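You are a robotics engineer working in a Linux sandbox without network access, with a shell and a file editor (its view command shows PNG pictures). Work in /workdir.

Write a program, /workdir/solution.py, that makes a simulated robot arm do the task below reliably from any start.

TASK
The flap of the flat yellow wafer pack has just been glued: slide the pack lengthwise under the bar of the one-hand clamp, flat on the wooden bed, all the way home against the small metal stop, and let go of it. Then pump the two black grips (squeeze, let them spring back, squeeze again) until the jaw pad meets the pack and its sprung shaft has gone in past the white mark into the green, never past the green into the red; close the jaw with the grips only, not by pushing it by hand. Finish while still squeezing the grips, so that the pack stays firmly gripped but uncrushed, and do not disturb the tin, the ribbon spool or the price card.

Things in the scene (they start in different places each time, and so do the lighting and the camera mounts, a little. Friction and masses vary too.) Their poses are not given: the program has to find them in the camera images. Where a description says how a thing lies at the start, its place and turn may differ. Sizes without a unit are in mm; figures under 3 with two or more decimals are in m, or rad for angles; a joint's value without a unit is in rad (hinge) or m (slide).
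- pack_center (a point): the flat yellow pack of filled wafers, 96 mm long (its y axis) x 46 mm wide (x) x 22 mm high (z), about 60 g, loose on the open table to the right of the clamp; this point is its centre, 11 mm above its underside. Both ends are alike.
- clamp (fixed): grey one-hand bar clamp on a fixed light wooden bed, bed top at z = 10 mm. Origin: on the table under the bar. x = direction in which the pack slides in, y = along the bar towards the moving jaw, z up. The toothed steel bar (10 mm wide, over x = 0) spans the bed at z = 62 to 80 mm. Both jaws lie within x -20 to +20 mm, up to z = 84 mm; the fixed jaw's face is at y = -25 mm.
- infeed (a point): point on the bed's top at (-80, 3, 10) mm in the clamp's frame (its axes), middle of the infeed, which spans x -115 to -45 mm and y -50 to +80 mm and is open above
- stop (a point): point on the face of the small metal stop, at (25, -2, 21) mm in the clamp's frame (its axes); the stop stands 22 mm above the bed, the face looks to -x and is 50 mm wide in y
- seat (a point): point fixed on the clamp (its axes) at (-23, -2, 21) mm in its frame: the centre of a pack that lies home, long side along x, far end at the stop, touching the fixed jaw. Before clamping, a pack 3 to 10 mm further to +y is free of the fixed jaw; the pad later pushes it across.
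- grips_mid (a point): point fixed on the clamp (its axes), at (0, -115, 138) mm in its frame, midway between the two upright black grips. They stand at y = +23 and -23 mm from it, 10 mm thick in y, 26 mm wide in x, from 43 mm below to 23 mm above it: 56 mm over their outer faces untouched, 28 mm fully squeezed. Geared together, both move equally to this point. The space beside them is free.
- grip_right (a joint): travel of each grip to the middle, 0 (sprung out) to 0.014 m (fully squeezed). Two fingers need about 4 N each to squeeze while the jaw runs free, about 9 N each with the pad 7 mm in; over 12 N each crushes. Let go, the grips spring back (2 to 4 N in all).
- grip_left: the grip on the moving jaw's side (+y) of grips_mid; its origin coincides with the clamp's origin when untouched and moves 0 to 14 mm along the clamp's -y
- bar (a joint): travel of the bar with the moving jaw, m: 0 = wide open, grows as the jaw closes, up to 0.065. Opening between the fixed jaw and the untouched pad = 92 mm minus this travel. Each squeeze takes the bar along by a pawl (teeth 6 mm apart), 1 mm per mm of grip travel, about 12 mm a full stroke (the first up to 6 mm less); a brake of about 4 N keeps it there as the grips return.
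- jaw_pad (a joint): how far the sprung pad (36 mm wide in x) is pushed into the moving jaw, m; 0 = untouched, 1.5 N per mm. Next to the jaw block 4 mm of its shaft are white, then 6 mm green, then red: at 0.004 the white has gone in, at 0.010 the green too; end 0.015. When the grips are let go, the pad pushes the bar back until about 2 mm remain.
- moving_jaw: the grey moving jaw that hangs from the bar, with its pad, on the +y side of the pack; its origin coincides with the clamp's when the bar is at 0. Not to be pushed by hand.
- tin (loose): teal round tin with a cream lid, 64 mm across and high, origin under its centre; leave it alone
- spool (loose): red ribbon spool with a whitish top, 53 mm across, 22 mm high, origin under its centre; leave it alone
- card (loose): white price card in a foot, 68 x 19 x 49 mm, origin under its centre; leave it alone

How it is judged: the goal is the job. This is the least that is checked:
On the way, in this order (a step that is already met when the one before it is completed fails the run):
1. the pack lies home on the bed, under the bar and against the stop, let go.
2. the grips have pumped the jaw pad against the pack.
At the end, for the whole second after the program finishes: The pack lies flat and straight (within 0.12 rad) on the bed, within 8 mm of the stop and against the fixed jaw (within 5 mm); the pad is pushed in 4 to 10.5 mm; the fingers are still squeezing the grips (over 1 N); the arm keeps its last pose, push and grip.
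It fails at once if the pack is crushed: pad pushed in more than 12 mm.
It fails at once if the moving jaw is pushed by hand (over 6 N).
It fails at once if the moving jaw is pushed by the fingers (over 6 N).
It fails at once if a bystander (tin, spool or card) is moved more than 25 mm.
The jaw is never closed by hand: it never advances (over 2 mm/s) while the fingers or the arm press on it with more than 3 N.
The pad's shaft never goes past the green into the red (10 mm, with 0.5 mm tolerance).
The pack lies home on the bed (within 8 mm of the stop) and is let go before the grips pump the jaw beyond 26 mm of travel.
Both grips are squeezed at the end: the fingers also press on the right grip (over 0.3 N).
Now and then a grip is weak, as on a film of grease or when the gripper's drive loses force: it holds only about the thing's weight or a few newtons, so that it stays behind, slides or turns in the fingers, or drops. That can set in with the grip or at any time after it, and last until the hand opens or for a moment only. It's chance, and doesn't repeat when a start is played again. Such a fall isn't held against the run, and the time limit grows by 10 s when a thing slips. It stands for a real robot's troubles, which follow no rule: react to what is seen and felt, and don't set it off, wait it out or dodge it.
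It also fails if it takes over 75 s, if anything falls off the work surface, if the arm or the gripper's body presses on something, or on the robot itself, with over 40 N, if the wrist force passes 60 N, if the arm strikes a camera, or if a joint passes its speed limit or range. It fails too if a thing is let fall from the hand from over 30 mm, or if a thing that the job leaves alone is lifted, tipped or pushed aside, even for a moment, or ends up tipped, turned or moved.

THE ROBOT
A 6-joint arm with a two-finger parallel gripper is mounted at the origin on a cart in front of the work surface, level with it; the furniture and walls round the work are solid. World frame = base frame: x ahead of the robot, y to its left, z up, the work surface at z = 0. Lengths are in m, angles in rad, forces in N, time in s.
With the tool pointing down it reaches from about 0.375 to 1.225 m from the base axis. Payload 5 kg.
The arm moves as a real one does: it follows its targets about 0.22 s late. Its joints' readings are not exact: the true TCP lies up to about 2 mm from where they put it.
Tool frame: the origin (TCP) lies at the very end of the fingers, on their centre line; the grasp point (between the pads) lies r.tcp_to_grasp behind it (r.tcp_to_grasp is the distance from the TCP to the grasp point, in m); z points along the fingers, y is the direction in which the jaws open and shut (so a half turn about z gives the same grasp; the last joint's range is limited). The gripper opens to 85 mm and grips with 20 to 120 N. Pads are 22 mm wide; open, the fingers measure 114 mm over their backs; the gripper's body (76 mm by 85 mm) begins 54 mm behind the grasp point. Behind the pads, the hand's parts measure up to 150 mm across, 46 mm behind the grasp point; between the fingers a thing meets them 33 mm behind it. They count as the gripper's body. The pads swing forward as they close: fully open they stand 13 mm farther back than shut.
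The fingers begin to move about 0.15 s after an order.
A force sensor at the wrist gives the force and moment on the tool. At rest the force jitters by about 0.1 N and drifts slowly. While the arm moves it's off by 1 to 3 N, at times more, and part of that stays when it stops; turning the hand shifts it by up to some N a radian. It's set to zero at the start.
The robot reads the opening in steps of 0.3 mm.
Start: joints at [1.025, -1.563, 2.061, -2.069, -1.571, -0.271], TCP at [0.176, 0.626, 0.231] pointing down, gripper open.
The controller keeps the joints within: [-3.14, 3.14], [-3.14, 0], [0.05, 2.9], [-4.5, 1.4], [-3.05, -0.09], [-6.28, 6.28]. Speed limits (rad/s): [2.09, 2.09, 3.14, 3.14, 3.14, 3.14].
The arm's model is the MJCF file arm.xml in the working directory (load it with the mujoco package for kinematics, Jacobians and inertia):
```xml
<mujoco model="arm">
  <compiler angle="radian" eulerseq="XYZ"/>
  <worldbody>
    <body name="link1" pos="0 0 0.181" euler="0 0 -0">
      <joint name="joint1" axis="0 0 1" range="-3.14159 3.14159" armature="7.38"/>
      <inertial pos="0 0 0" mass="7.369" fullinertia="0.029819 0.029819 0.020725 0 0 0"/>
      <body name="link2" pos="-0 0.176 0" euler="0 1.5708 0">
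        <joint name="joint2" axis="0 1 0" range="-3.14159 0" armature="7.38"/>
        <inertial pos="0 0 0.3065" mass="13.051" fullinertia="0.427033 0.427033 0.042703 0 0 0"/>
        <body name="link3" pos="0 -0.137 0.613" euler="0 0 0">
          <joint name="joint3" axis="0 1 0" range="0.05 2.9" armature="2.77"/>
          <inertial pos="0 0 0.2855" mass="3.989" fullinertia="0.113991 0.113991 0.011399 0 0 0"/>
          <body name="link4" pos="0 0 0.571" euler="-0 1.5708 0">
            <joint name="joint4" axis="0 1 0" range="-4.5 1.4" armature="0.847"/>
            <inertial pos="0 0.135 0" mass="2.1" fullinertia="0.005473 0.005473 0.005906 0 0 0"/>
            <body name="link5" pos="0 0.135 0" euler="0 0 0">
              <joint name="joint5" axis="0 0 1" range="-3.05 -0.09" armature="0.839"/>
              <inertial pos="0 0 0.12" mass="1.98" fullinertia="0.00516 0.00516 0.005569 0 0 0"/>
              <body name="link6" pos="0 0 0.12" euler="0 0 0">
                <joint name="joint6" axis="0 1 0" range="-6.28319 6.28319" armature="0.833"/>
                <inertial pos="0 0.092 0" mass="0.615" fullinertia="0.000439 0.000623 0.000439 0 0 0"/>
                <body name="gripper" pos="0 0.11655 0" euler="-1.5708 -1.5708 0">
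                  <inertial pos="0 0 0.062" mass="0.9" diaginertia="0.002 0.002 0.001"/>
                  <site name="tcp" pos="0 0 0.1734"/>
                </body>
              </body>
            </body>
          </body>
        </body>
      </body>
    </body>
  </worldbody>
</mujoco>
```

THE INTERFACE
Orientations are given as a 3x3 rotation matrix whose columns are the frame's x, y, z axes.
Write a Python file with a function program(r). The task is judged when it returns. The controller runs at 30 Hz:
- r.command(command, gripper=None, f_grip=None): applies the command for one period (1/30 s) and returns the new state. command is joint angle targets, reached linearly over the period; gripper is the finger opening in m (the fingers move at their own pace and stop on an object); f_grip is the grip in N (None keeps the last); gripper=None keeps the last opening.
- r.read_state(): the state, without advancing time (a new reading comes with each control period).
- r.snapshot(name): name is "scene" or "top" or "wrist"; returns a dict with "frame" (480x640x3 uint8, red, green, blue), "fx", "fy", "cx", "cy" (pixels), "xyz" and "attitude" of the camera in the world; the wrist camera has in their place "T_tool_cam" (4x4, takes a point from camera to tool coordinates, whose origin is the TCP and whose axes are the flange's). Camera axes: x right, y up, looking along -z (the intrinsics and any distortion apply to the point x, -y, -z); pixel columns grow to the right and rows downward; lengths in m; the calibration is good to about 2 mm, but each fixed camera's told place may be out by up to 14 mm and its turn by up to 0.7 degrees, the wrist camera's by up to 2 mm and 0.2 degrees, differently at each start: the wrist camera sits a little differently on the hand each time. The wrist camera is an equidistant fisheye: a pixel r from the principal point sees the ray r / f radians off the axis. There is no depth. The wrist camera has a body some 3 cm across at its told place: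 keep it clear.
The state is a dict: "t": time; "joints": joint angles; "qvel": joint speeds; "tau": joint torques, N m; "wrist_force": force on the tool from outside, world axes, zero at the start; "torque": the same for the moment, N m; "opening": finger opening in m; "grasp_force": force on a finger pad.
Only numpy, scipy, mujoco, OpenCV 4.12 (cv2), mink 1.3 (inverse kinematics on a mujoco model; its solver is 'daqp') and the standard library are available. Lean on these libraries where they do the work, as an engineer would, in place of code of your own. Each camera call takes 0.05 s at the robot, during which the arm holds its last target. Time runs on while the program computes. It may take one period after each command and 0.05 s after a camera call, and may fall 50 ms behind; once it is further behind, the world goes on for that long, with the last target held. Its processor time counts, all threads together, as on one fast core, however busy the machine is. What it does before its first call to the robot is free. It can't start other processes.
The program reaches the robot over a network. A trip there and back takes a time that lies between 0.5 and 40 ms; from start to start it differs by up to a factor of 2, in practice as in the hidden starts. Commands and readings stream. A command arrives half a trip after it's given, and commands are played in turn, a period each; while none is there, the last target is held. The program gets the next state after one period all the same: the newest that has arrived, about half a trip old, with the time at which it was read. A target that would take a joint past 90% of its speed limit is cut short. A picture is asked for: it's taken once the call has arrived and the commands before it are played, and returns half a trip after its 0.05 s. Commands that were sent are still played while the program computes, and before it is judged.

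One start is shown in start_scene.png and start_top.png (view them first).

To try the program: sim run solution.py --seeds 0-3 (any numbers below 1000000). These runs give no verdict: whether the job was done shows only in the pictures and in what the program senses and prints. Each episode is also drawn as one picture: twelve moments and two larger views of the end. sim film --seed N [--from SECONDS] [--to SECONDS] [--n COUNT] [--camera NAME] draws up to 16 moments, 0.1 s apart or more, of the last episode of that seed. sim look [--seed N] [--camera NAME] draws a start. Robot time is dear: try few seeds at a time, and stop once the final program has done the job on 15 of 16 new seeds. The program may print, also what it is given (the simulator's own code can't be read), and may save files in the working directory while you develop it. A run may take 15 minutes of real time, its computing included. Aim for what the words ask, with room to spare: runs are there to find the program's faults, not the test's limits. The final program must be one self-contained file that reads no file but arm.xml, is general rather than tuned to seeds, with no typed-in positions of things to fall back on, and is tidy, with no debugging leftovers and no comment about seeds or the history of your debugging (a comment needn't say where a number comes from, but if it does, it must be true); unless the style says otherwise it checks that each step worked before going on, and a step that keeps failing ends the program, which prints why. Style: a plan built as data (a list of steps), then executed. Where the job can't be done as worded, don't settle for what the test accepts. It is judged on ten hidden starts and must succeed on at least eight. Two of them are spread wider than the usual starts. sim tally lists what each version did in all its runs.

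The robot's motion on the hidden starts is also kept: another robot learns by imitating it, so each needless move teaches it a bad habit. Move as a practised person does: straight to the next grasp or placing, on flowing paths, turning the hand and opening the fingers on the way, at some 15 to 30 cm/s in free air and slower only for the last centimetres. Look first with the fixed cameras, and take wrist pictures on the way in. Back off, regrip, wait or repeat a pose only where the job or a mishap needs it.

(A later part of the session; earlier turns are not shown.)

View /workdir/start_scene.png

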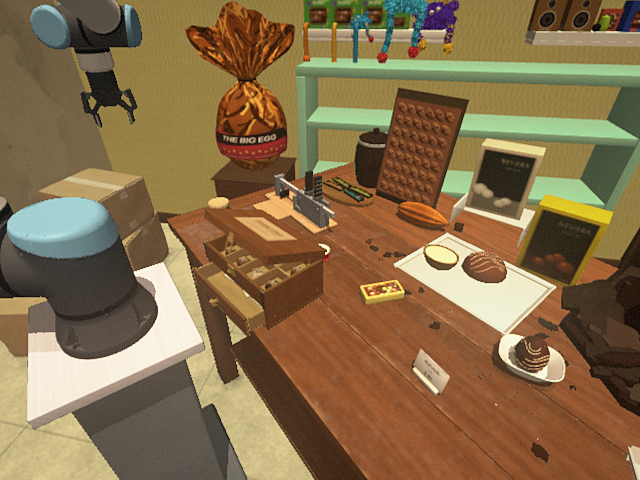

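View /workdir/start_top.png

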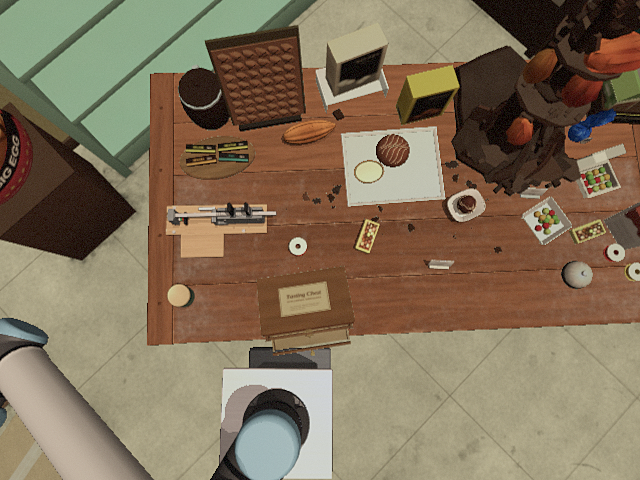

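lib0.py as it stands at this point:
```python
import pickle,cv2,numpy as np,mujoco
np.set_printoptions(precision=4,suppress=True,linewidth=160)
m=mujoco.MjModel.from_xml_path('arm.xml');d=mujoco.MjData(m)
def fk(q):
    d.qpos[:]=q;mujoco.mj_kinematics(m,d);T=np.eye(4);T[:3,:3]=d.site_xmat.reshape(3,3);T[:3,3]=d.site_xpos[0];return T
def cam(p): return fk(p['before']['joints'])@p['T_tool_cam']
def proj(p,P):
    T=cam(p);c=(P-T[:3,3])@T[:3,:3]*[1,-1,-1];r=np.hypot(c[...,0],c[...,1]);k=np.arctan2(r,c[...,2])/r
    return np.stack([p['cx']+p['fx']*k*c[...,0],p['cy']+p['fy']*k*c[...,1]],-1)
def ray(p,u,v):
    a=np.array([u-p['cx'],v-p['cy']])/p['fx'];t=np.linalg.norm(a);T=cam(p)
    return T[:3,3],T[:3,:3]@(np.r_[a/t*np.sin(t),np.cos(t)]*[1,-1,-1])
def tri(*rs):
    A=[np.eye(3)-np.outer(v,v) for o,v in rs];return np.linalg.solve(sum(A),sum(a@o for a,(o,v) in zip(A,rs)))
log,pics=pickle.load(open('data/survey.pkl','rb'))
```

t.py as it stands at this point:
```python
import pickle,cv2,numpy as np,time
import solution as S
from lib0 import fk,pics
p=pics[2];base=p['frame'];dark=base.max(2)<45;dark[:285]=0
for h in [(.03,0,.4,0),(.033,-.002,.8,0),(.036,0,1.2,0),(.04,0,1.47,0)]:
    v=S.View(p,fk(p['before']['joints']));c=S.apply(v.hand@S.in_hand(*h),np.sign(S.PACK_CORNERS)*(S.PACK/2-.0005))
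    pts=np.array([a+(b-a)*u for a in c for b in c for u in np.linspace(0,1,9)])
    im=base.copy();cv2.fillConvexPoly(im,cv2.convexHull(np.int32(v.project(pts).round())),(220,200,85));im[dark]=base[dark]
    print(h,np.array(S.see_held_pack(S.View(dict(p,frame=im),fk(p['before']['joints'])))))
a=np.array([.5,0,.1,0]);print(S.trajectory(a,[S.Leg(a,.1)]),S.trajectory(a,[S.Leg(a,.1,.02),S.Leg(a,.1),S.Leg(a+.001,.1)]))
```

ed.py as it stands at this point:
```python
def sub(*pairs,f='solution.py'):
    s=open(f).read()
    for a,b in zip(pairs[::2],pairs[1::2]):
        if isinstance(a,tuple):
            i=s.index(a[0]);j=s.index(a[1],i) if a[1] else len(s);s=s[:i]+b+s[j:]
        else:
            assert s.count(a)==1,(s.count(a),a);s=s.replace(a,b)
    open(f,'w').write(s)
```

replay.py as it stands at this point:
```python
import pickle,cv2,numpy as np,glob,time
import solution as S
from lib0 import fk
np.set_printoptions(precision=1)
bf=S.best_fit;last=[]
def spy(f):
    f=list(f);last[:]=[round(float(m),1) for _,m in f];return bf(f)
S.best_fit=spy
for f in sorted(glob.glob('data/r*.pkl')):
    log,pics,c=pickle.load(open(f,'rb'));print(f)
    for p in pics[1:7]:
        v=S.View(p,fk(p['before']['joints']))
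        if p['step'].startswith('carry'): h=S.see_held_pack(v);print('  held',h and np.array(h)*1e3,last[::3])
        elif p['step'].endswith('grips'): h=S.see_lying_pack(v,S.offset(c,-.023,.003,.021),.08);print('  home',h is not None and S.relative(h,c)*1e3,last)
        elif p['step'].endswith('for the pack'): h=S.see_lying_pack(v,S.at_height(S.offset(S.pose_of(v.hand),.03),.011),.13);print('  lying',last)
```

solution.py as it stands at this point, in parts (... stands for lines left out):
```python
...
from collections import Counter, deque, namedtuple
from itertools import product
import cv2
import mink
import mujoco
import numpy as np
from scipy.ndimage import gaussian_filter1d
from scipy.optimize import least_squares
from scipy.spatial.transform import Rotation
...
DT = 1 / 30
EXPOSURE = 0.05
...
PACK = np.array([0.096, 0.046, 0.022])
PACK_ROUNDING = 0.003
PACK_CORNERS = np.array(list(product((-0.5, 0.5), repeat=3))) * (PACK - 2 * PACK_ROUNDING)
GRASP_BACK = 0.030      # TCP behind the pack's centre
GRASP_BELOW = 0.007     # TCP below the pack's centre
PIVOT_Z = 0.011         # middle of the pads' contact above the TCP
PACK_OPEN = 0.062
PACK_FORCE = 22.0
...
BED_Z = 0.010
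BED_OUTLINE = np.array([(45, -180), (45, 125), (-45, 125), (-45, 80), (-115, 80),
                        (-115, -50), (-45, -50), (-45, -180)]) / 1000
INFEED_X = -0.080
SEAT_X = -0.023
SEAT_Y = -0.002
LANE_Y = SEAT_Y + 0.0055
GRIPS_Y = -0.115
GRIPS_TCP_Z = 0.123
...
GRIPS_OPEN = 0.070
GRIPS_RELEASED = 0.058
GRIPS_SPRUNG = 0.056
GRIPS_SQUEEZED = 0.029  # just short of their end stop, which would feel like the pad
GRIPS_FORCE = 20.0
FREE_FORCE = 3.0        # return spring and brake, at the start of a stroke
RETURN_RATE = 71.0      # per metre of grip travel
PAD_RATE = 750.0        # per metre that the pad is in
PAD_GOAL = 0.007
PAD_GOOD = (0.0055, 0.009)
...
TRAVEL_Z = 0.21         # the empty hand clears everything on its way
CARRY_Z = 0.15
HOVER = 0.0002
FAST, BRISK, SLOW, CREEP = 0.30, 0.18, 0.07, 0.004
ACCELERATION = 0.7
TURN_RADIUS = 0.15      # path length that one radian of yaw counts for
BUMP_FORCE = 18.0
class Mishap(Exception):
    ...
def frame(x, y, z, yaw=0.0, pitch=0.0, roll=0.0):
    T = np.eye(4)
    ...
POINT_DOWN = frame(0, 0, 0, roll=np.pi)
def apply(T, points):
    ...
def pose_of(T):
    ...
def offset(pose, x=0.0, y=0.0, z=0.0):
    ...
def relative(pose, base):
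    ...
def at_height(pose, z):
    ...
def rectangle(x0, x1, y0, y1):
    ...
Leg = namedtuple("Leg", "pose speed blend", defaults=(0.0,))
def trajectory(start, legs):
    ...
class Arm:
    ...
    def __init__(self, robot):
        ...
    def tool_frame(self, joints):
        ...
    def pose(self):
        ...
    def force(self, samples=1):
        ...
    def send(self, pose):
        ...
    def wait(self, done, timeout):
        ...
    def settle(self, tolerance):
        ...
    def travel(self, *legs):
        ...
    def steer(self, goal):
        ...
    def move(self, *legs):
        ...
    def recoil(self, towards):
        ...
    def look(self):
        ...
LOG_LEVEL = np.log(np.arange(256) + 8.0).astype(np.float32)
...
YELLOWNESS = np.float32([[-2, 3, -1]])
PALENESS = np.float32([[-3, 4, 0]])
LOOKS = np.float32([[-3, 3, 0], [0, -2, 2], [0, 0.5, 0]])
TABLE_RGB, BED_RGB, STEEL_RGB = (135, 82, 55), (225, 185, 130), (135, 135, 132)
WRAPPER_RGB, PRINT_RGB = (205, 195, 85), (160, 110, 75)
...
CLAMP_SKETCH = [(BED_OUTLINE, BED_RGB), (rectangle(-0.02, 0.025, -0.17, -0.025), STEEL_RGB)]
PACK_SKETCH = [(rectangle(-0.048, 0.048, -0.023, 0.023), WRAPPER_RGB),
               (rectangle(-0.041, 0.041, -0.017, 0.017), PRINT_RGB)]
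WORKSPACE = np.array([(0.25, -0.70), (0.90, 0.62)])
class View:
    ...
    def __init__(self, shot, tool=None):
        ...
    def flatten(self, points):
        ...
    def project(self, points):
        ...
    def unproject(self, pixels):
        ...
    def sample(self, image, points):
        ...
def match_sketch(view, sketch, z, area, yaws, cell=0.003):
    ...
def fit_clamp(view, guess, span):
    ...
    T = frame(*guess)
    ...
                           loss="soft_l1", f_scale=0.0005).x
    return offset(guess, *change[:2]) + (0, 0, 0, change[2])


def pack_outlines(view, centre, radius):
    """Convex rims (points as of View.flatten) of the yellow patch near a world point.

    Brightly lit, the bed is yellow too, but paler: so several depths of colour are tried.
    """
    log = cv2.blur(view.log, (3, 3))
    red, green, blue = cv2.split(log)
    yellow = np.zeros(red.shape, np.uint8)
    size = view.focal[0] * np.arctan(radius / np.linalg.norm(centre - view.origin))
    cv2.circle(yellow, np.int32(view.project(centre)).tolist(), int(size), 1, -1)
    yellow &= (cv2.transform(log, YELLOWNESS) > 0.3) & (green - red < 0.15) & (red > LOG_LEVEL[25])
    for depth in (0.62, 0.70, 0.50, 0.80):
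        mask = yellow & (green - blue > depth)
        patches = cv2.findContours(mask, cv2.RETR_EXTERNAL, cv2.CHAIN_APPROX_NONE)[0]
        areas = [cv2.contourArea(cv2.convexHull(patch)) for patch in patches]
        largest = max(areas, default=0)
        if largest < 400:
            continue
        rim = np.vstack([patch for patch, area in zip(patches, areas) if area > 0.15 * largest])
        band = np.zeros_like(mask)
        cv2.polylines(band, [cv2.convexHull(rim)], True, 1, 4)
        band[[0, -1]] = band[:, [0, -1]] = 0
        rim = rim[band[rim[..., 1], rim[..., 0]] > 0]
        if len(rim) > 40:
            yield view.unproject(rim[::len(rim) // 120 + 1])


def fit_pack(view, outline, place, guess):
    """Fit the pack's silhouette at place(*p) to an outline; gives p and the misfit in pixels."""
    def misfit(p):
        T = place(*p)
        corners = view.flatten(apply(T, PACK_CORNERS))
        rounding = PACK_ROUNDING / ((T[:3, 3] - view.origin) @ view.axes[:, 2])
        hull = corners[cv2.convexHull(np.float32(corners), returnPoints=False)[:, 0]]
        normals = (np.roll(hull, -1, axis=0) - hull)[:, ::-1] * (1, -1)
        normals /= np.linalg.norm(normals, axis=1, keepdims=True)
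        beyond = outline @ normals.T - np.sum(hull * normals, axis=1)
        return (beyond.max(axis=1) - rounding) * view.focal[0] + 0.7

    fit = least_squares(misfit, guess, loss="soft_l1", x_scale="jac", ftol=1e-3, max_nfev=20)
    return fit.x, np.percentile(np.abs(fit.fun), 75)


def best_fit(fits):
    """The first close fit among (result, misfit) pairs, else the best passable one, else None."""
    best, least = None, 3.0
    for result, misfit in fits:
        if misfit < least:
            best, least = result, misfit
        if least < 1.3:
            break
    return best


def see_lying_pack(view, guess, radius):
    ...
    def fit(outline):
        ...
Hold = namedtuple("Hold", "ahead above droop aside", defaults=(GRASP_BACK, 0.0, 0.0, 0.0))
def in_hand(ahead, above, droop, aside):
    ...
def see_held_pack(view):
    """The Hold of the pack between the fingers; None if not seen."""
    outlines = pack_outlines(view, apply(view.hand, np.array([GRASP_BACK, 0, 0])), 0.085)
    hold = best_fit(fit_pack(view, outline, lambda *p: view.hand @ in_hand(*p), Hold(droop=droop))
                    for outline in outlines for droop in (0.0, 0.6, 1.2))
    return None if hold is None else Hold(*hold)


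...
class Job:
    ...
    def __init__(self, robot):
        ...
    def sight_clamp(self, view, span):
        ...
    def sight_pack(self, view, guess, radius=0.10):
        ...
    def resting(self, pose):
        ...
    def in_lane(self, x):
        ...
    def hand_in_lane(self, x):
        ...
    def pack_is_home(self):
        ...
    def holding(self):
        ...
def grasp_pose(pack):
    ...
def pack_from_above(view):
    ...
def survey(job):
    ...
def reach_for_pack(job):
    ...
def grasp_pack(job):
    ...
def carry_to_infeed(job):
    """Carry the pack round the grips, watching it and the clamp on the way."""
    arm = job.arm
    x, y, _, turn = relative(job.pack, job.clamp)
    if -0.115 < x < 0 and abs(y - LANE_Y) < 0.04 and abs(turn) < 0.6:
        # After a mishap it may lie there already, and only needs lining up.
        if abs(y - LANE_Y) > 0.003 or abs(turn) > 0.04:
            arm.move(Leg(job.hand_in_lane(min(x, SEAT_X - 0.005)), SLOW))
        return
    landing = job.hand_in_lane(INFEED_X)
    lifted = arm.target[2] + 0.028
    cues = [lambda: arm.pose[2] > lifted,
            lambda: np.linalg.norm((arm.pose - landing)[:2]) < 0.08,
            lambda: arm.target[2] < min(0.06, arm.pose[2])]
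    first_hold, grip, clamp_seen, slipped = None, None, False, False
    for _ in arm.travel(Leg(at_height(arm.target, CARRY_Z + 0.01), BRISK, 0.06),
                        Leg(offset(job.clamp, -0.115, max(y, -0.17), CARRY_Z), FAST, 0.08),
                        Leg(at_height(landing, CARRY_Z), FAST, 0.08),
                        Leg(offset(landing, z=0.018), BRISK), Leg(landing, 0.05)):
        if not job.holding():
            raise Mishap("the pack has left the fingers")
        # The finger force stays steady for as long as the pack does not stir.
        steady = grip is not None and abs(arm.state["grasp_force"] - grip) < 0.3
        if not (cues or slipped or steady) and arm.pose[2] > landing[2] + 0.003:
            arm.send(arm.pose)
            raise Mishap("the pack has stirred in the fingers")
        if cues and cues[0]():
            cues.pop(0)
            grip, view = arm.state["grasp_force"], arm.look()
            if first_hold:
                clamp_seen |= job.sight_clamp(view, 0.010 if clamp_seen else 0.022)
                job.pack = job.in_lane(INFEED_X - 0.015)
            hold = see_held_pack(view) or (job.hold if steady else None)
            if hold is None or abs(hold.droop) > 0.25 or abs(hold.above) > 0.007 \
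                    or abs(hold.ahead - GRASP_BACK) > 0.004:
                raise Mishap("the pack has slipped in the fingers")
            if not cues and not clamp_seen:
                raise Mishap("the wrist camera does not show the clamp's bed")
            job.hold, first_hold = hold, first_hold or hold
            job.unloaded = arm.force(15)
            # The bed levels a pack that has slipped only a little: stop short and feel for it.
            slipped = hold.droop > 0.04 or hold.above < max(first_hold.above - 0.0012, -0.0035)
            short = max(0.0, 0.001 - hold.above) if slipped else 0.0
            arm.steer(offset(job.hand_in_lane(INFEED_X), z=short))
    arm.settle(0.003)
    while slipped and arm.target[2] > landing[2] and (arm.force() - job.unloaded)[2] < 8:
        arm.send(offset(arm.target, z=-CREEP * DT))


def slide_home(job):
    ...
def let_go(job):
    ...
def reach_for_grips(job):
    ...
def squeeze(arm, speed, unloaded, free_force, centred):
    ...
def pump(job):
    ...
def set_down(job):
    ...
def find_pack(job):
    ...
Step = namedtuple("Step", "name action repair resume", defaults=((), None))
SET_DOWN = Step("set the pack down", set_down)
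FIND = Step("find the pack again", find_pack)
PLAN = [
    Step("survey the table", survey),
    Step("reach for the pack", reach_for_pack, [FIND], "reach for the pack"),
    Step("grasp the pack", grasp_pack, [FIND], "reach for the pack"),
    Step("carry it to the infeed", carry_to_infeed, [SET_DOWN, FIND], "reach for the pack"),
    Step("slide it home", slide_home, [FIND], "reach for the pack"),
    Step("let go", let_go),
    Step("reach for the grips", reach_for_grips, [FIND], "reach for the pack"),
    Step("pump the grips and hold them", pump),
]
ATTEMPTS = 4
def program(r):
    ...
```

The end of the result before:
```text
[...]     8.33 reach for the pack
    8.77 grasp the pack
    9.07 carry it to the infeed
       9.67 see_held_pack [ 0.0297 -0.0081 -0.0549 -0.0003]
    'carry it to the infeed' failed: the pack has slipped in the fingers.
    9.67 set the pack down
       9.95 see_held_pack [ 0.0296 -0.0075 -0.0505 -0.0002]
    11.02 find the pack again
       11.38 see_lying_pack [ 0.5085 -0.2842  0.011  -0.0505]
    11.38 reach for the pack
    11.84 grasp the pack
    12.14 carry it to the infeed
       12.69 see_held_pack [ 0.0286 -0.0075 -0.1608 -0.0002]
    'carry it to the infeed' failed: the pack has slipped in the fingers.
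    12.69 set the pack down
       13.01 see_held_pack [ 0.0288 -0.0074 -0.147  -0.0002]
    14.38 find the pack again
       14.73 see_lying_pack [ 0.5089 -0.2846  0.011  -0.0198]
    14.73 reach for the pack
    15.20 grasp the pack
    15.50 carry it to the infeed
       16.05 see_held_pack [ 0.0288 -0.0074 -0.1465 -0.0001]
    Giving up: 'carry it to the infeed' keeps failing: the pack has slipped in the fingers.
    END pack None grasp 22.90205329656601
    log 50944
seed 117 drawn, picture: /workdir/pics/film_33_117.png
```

```bash
cd /workdir; cat > t.py <<'E'
import pickle,cv2,numpy as np
import solution as S
from lib0 import fk
log,pics,c=pickle.load(open('data/r50944.pkl','rb'));out=[]
for p in pics[2:4]:
    L=cv2.blur(cv2.LUT(p['frame'],S.LOG_LEVEL),(3,3));r=[p['frame'][...,::-1]]
    for y in (cv2.transform(L,S.YELLOWNESS),L[...,1]-L[...,2]):
        y[-20:]=np.floor(np.linspace(0,12.79,640))/10;r.append(cv2.applyColorMap(np.uint8(np.clip(y*200,0,255)),cv2.COLORMAP_TURBO))
    out.append(np.hstack(r))
print(p['frame'][355,330],p['frame'][120,330],p['frame'][380,330])
cv2.imwrite('m3.png',np.vstack(out))
S.best_fit=lambda f:print(*f,sep='\n');S.see_held_pack(S.View(p,fk(p['before']['joints'])))
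E
python t.py
```

View /workdir/m3.png

```text
[255 255 154] [255 255 149] [216 134  84]
(array([ 0.0279, -0.0067, -0.1385, -0.0002]), np.float64(1.383820581790375))
(array([ 0.0279, -0.0067, -0.1384, -0.0002]), np.float64(1.3838438513247964))
(array([ 0.0279, -0.0067, -0.1389, -0.0002]), np.float64(1.3831186005820297))
(array([ 0.0278, -0.0072, -0.1527, -0.0002]), np.float64(1.0801287578575498))
(array([ 0.0278, -0.0072, -0.1526, -0.0002]), np.float64(1.07921954420617))
(array([ 0.0278, -0.0072, -0.153 , -0.0002]), np.float64(1.0786299325650657))
(array([ 0.0294, -0.0045, -0.0587, -0.    ]), np.float64(0.8546198394314473))
(array([ 0.0294, -0.0045, -0.0587, -0.    ]), np.float64(0.8546577144574673))
(array([ 0.0294, -0.0045, -0.0587, -0.    ]), np.float64(0.8546613646035397))
(array([ 0.0111, -0.0036, -0.0425,  0.    ]), np.float64(0.7865486417678118))
(array([ 0.0113, -0.0037, -0.0423,  0.    ]), np.float64(0.7843568422657781))
(array([ 0.0149, -0.0038, -0.0424,  0.    ]), np.float64(0.7804407286699419))
```

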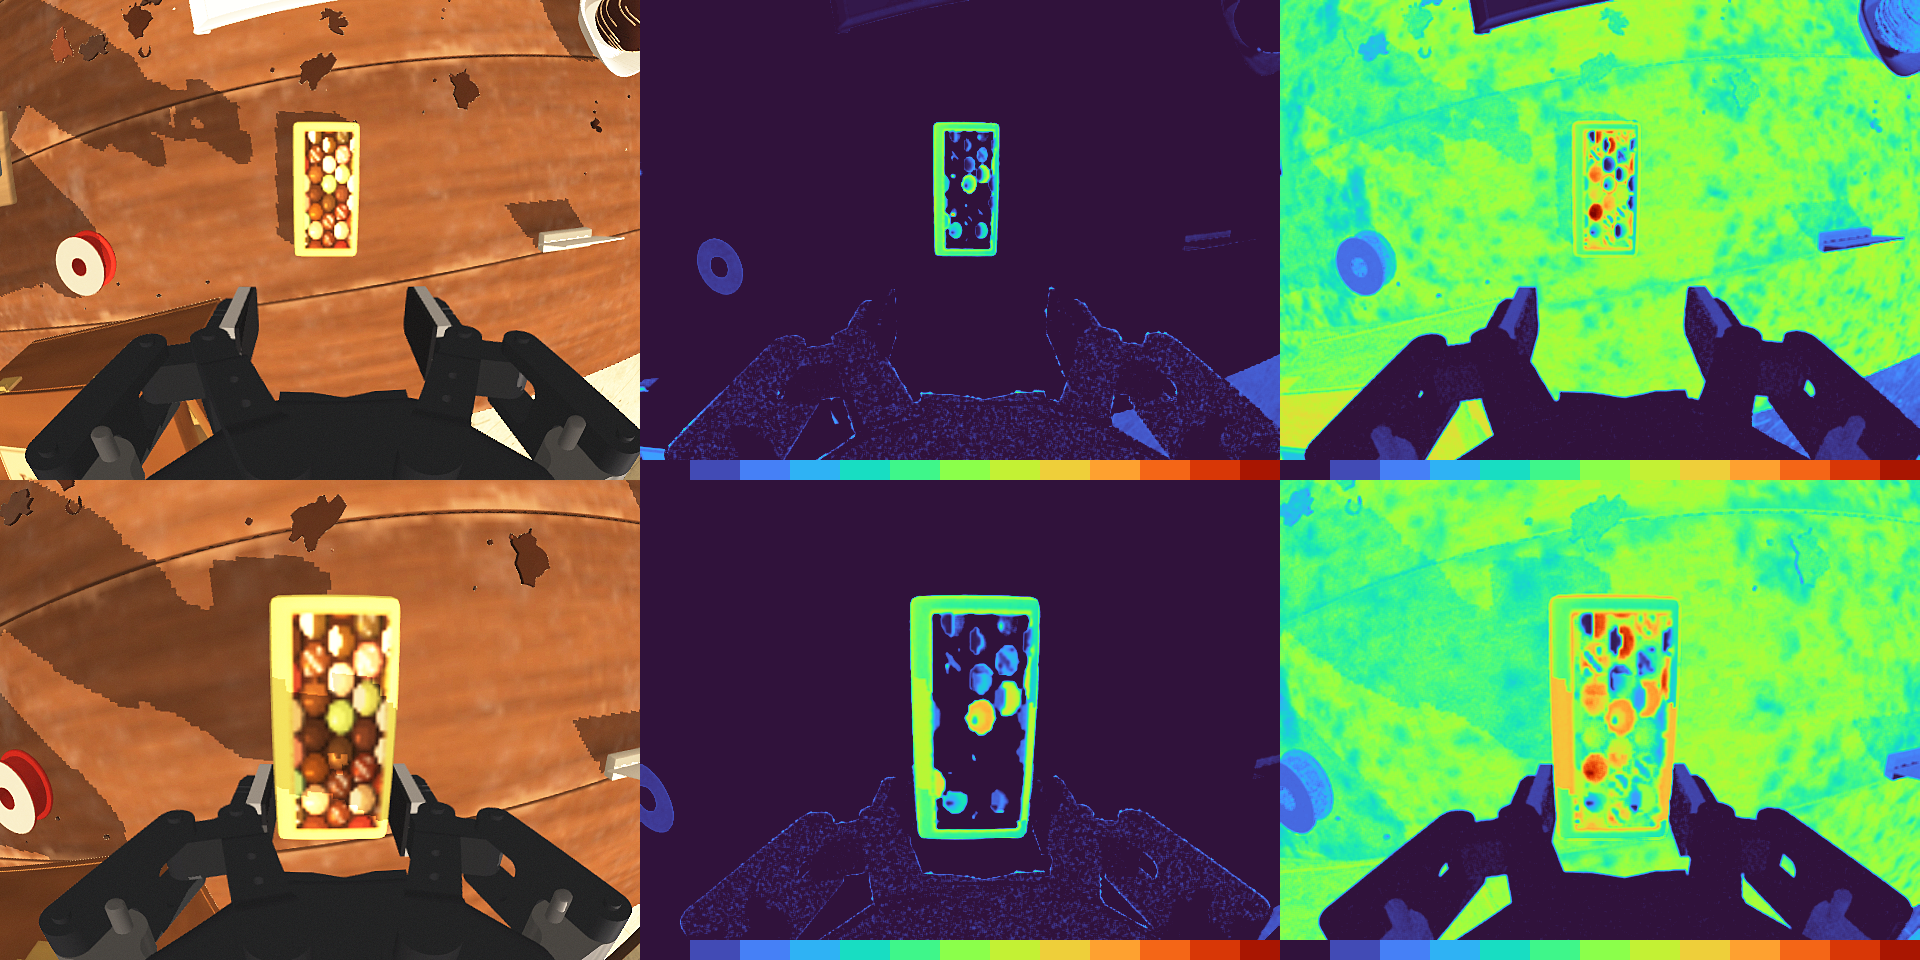

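```bash
cd /workdir; cat > t.py <<'E'
from ed import sub
sub('(0.62, 0.70, 0.50, 0.80)','(0.30, 0.42, 0.53, 0.62, 0.71)',
'Brightly lit, the bed is yellow too, but paler: so several depths of colour are tried.','Brightly lit, the bed is yellow too, but paler: so each rim asks for a deeper colour.',
'''    outlines = pack_outlines(view, apply(view.hand, np.array([GRASP_BACK, 0, 0])), 0.085)
''','''    outlines = list(pack_outlines(view, apply(view.hand, np.array([GRASP_BACK, 0, 0])), 0.085))
''','for outline in outlines for droop in (0.0, 0.6, 1.2))','for droop in (0.0, 1.0) for outline in outlines)')
E
python t.py; cat > replay.py <<'E'
import pickle,cv2,numpy as np,glob,time
import solution as S
from lib0 import fk
bf=S.best_fit;last=[]
def spy(f):
    last.clear()
    def g():
        for r,m in f: last.append(m);yield r,m
    return bf(g())
S.best_fit=spy;T=[]
for f in sorted(glob.glob('data/r*.pkl')):
    log,pics,c=pickle.load(open(f,'rb'));o=f[6:-4].ljust(6)
    for p in pics[1:7]:
        t=time.process_time();v=S.View(p,fk(p['before']['joints']))
        if p['step'].startswith('carry'): h=S.see_held_pack(v);o+='| H '+(f'{h.ahead*1e3:.1f} {h.above*1e3:.1f} {h.droop:.3f}' if h else 'None')
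        elif p['step'].endswith('grips'): h=S.see_lying_pack(v,S.offset(c,-.023,.003,.021),.08);o+='| home '+('%.1f %.1f %.0f'%tuple(S.relative(h,c)[[0,1,3]]*1e3) if h is not None else 'None')
        elif p['step'].endswith('for the pack'): h=S.see_lying_pack(v,S.at_height(S.offset(S.pose_of(v.hand),.03),.011),.13)
        else: continue
        o+=f' [{len(last)}:{min(last):.1f}]';T.append(time.process_time()-t)
    print(o)
print(np.percentile(T,[50,90,100]))
E
python replay.py
```

```text
10277  [1:0.9] [1:0.6]| H 30.1 0.7 -0.004 [1:0.6]| H 30.5 1.0 0.001 [1:0.7]| H 30.5 1.1 -0.008 [1:0.8]| home -22.5 3.7 -3 [1:1.1]
10612  [1:0.8] [1:0.7]| H 30.0 0.4 0.001 [1:0.7]| H 29.7 -1.0 0.139 [1:0.5]| H 29.5 -1.3 0.130 [1:0.5]| home -22.6 4.0 1 [1:0.8]
11518  [1:1.2] [1:1.2]| H 29.1 -2.1 -0.010 [1:0.6]| H 29.3 -1.8 -0.030 [3:0.7]| H 29.6 -1.5 -0.016 [3:0.8]
13771  [1:0.9] [1:0.6]| H 29.6 -1.1 -0.007 [1:0.6]| H 29.0 -2.4 0.044 [3:0.8]| H 29.4 -2.5 0.084 [3:0.8]
18791  [1:0.7] [1:0.9]| H 30.0 -0.3 -0.001 [1:0.7]| H 30.2 0.1 0.004 [3:0.8]| H 30.4 0.6 -0.006 [3:0.9]| home -22.9 4.0 11 [1:0.9]
23143  [1:0.9] [1:0.6]| H 29.9 0.6 0.015 [1:1.2] [1:0.7] [1:0.8]
25815  [1:0.9] [1:0.6]| H 29.6 0.3 -0.005 [1:0.6]| H 29.7 0.5 -0.015 [3:0.8]| H 30.0 0.9 -0.009 [3:0.9]| home -22.9 3.4 7 [1:0.7]
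26135  [1:0.9] [1:0.5]| H 29.7 0.8 -0.010 [1:0.6]| H 29.8 1.0 -0.020 [1:0.7]| H 29.8 1.0 -0.022 [1:0.8]| home -22.7 3.5 1 [1:0.7]
3336   [1:0.8] [1:0.9]| H 29.7 -0.6 0.012 [1:1.0]| H 29.7 -0.8 0.011 [1:1.0]| H 29.5 -1.9 0.083 [1:0.6]
33754  [1:0.7] [1:0.7]| H 28.8 -30.7 -0.014 [1:0.7]| H 29.7 -0.7 -0.012 [1:0.8]
37744  [1:1.1] [1:1.1]| H 29.3 -0.7 -0.002 [1:0.6]| H 29.4 -0.6 -0.016 [3:0.8]| H 29.4 -0.5 -0.022 [3:1.1]| home -22.6 3.2 7 [4:0.9]
454    [1:1.0] [1:0.7]| H 30.0 0.1 0.020 [10:1.4]| H 30.2 0.4 0.023 [10:1.4]| H 30.1 0.3 0.021 [10:1.5]| home -23.1 4.8 23 [3:0.9]
45569  [1:0.9] [1:0.5]| H 29.8 0.5 -0.004 [1:0.6]| H 30.2 1.0 0.002 [1:0.7]| H 30.2 1.0 0.002 [1:0.7]| home -22.5 3.5 7 [1:0.8]
48232  [1:1.1] [1:0.7]| H 29.8 -1.4 0.000 [1:0.6]| H 29.8 -1.6 -0.011 [3:0.7]| H 29.9 -1.4 -0.013 [3:0.9]| home -22.3 2.9 4 [5:1.4]
494    [1:0.9] [1:0.6]| H 30.2 0.6 -0.006 [1:0.6]| H 30.2 0.5 -0.008 [1:0.6]| H 30.2 0.4 -0.009 [1:0.6]| home -22.8 4.4 8 [1:1.1]
50944  [1:1.3] [1:0.9]| H 29.6 -1.9 -0.004 [1:0.6]| H 30.2 -2.5 0.064 [1:0.6]
65793  [4:1.3] [1:0.7]| H 29.9 0.1 0.004 [1:0.7]| H 30.2 0.5 -0.001 [3:1.0]| H 30.2 0.4 -0.005 [3:1.0]| home -23.0 2.0 17 [3:1.0]
68184  [1:1.0] [1:0.4]| H 29.8 -0.6 -0.003 [1:0.6]| H 29.9 -0.2 -0.006 [1:0.6]| H 30.1 0.1 -0.009 [4:0.9]| home -22.8 3.8 2 [1:0.7]
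75721  [1:1.1] [1:0.6]| H 29.8 0.6 0.006 [1:0.6]| H 29.9 0.5 -0.006 [1:0.9]| H 29.8 0.6 -0.001 [1:1.1]| home -22.8 4.5 1 [1:1.1]
77228  [1:0.8] [1:0.7]| H 29.7 0.2 0.010 [1:0.7] [1:0.9] [1:0.7]
80077  [1:1.1] [1:1.2]| H 29.4 -2.0 -0.006 [1:0.6]| H 29.5 -1.8 -0.017 [1:0.7]| H 29.9 -1.4 -0.015 [1:0.8]| home -22.3 2.7 1 [5:1.4]
82191  [1:1.0] [1:0.6]| H 29.8 0.2 0.000 [1:0.7]| H 30.2 -6.5 0.014 [3:1.2]| home -22.8 3.2 5 [1:0.9]
87715  [1:0.9] [1:0.6]| H 29.9 0.2 0.010 [1:1.3]| H 29.3 0.6 -0.160 [1:1.1]| H 30.2 0.4 0.020 [1:0.9]| home -22.8 5.3 17 [3:1.2]
89326  [1:1.1] [1:0.7]| H 29.4 -1.3 0.000 [1:0.7]| H 29.4 -0.6 -0.091 [3:0.8]| H 29.8 -0.3 -0.064 [3:0.6]| home -22.5 4.1 -1 [1:0.8]
90230  [5:1.5] [1:0.9]| H 29.8 0.0 -0.000 [1:0.7]| H 29.8 0.0 -0.010 [4:0.7]| H 29.8 0.1 -0.010 [4:0.7]| home -22.6 3.9 1 [1:1.1]
9212   [1:0.8] [1:0.4]| H 29.5 0.5 0.067 [1:0.5]| H 29.9 0.5 0.068 [1:0.6]
93406  [1:1.1] [1:0.4]| H 29.7 -0.8 -0.006 [1:1.2]| H 29.8 -0.7 -0.010 [3:1.2]| H 29.9 -0.6 -0.016 [5:1.2]| home -22.9 4.6 -15 [4:0.9]
95991  [1:0.6] [1:0.6]| H 30.4 1.5 0.005 [1:0.8]| H 30.4 1.4 0.000 [1:0.7]| H 30.5 1.6 -0.008 [3:0.7]| home -22.7 4.5 -5 [5:1.3]
97523  [5:1.5] [1:0.8]| H 30.3 0.2 -0.007 [1:1.2]| H 30.5 0.0 0.053 [3:0.8]| H 30.6 0.7 -0.013 [3:1.3]| home -23.1 4.4 -14 [1:0.6]
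[0.0107 0.0393 0.0856]
```

```bash
cd /workdir; cat > t.py <<'E'
from ed import sub
sub('np.percentile(np.abs(fit.fun), 75)','np.percentile(np.abs(fit.fun), (70, 92)).mean()',
'best, least = None, 3.0','best, least = None, 5.0','if least < 1.3:','if least < 1.6:',
'''        steady = grip is not None and abs(arm.state["grasp_force"] - grip) < 0.3
        if not (cues or slipped or steady) and arm.pose[2] > landing[2] + 0.003:
''','''        stir = max(stir, abs(arm.state["grasp_force"] - grip))
        if stir > 0.3 and not (cues or slipped) and arm.pose[2] > landing[2] + 0.003:
''',
'''    first_hold, grip, clamp_seen, slipped = None, None, False, False
''','''    first_hold, clamp_seen, slipped = None, False, False
    grip = stir = 0.0
''',
('            hold = see_held_pack(view) or','                raise Mishap("the pack has slipped'),'''            hold = see_held_pack(view)
            if stir < 0.12 and (hold is None or hold.droop < 0.25):
                hold = job.hold
            if hold is None or abs(hold.droop) > 0.25 or abs(hold.above) > 0.007 \\
                    or abs(hold.ahead - GRASP_BACK) > 0.004:
''',
'job.hold, first_hold = hold, first_hold or hold','job.hold, first_hold, stir = hold, first_hold or hold, 0.0')
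E
python t.py; python replay.py
```

```text
10277  [1:0.9] [1:0.8]| H 30.1 0.7 -0.004 [1:0.8]| H 30.5 1.0 0.001 [1:0.9]| H 30.5 1.1 -0.008 [1:1.1]| home -22.5 3.7 -3 [1:1.3]
10612  [1:0.9] [1:0.8]| H 30.0 0.4 0.001 [1:0.9]| H 29.7 -1.0 0.139 [1:0.8]| H 29.5 -1.3 0.130 [1:0.9]| home -22.6 4.0 1 [1:1.0]
11518  [1:1.2] [1:1.2]| H 29.1 -2.1 -0.010 [1:0.8]| H 29.3 -1.8 -0.030 [3:0.9]| H 29.6 -1.5 -0.016 [3:1.1]
13771  [1:1.0] [1:0.8]| H 29.6 -1.1 -0.007 [1:0.8]| H 29.4 -2.7 0.115 [4:1.0]| H 29.4 -2.5 0.084 [3:1.1]
18791  [1:0.8] [1:1.0]| H 30.0 -0.3 -0.001 [1:0.9]| H 30.2 0.1 0.004 [3:1.2]| H 30.4 0.6 -0.006 [3:1.4]| home -22.9 4.0 11 [1:1.1]
23143  [1:1.1] [1:0.7]| H 29.9 0.5 0.014 [10:1.8] [1:0.8] [1:1.0]
25815  [1:1.1] [1:0.9]| H 29.6 0.3 -0.005 [1:0.7]| H 29.7 0.5 -0.015 [3:1.0]| H 30.0 0.9 -0.009 [3:1.1]| home -22.9 3.4 7 [1:0.9]
26135  [1:1.6] [1:0.5]| H 29.7 0.8 -0.010 [1:0.8]| H 29.8 1.0 -0.020 [1:0.9]| H 29.8 1.0 -0.022 [1:1.0]| home -22.7 3.5 1 [1:1.0]
3336   [1:0.9] [1:1.0]| H 29.7 -0.6 0.012 [1:1.4]| H 29.7 -0.8 0.011 [1:1.4]| H 29.5 -1.9 0.083 [1:1.0]
33754  [1:0.9] [1:0.9]| H 28.8 -30.7 -0.014 [1:0.9]| H 29.7 -0.7 -0.012 [1:1.3]
37744  [1:1.1] [1:1.1]| H 29.3 -0.7 -0.002 [1:0.9]| H 29.4 -0.6 -0.016 [3:1.1]| H 29.4 -0.5 -0.022 [3:1.3]| home -22.6 3.2 7 [4:1.1]
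454    [1:1.1] [1:0.9]| H 30.0 0.1 0.019 [10:2.0]| H 30.1 0.3 0.023 [10:2.1]| H 30.1 0.3 0.021 [10:2.0]| home -23.1 4.8 23 [3:1.1]
45569  [1:1.0] [1:0.6]| H 29.8 0.5 -0.004 [1:0.8]| H 30.2 1.0 0.002 [1:0.9]| H 30.2 1.0 0.002 [1:1.0]| home -22.5 3.5 7 [1:1.0]
48232  [1:1.3] [1:0.9]| H 29.8 -1.4 0.000 [1:0.8]| H 29.8 -1.6 -0.011 [3:1.0]| H 29.9 -1.4 -0.013 [3:1.1]| home -22.3 2.9 4 [5:1.6]
494    [1:1.0] [1:0.6]| H 30.2 0.6 -0.006 [1:0.8]| H 30.2 0.5 -0.008 [1:0.8]| H 30.2 0.4 -0.009 [1:0.8]| home -22.9 4.4 7 [4:1.6]
50944  [2:1.5] [1:1.0]| H 29.6 -1.9 -0.004 [1:0.8]| H 30.2 -2.5 0.064 [1:0.7]
65793  [4:1.6] [1:0.9]| H 29.9 0.1 0.004 [1:1.1]| H 30.2 0.5 -0.001 [3:1.4]| H 30.2 0.4 -0.005 [3:1.4]| home -23.0 2.0 17 [3:1.3]
68184  [1:1.0] [1:0.5]| H 29.8 -0.6 -0.003 [1:0.8]| H 29.9 -0.2 -0.006 [1:0.9]| H 30.1 0.1 -0.009 [4:1.1]| home -22.8 3.8 2 [1:0.9]
75721  [1:1.1] [1:0.6]| H 29.8 0.6 0.006 [1:0.8]| H 29.9 0.5 -0.006 [1:1.3]| H 29.8 0.6 -0.001 [1:1.3]| home -22.8 4.5 1 [1:1.5]
77228  [1:0.9] [1:0.8]| H 29.7 0.2 0.010 [1:1.0] [1:1.0] [1:0.8]
80077  [1:1.2] [1:1.3]| H 29.4 -2.0 -0.006 [1:0.8]| H 29.5 -1.8 -0.017 [1:1.0]| H 29.9 -1.4 -0.015 [1:1.0]| home -22.3 2.7 1 [4:1.6]
82191  [1:1.1] [1:0.7]| H 29.8 0.2 0.000 [1:0.8]| H 30.2 -6.5 0.014 [3:1.5]| home -22.8 3.4 14 [3:1.0]
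87715  [1:1.0] [1:0.8]| H 29.9 0.2 0.010 [10:1.7]| H 29.3 0.6 -0.160 [1:1.5]| H 30.2 0.4 0.020 [1:1.3]| home -22.8 5.3 17 [3:1.2]
89326  [1:1.2] [1:0.9]| H 29.4 -1.3 0.000 [1:0.9]| H 29.8 -0.9 -0.013 [4:1.1]| H 29.8 -0.3 -0.064 [3:1.1]| home -22.5 4.1 -1 [1:1.5]
90230  [1:1.6] [1:1.1]| H 29.8 0.0 -0.000 [1:1.1]| H 29.8 0.0 -0.010 [4:0.9]| H 29.8 0.1 -0.010 [4:1.0]| home -22.6 3.9 1 [1:1.3]
9212   [1:0.9] [1:0.5]| H 29.5 0.5 0.067 [1:0.7]| H 29.9 0.5 0.068 [1:0.7]
93406  [1:1.2] [1:0.6]| H 29.7 -0.8 -0.006 [1:1.5]| H 29.8 -0.7 -0.010 [3:1.5]| H 30.0 -0.5 -0.018 [4:1.5]| home -22.9 4.6 -15 [4:1.1]
95991  [1:0.7] [1:0.8]| H 30.4 1.5 0.005 [1:1.1]| H 30.4 1.4 0.000 [1:1.0]| H 30.5 1.6 -0.008 [3:1.2]| home -22.8 4.5 -5 [5:2.8]
97523  [5:1.8] [1:0.9]| H 30.3 0.2 -0.006 [10:1.6]| H 30.5 0.0 0.053 [3:1.3]| H 30.4 0.2 -0.009 [5:1.6]| home -23.1 4.4 -14 [1:0.8]
[0.009  0.0351 0.078 ]
```

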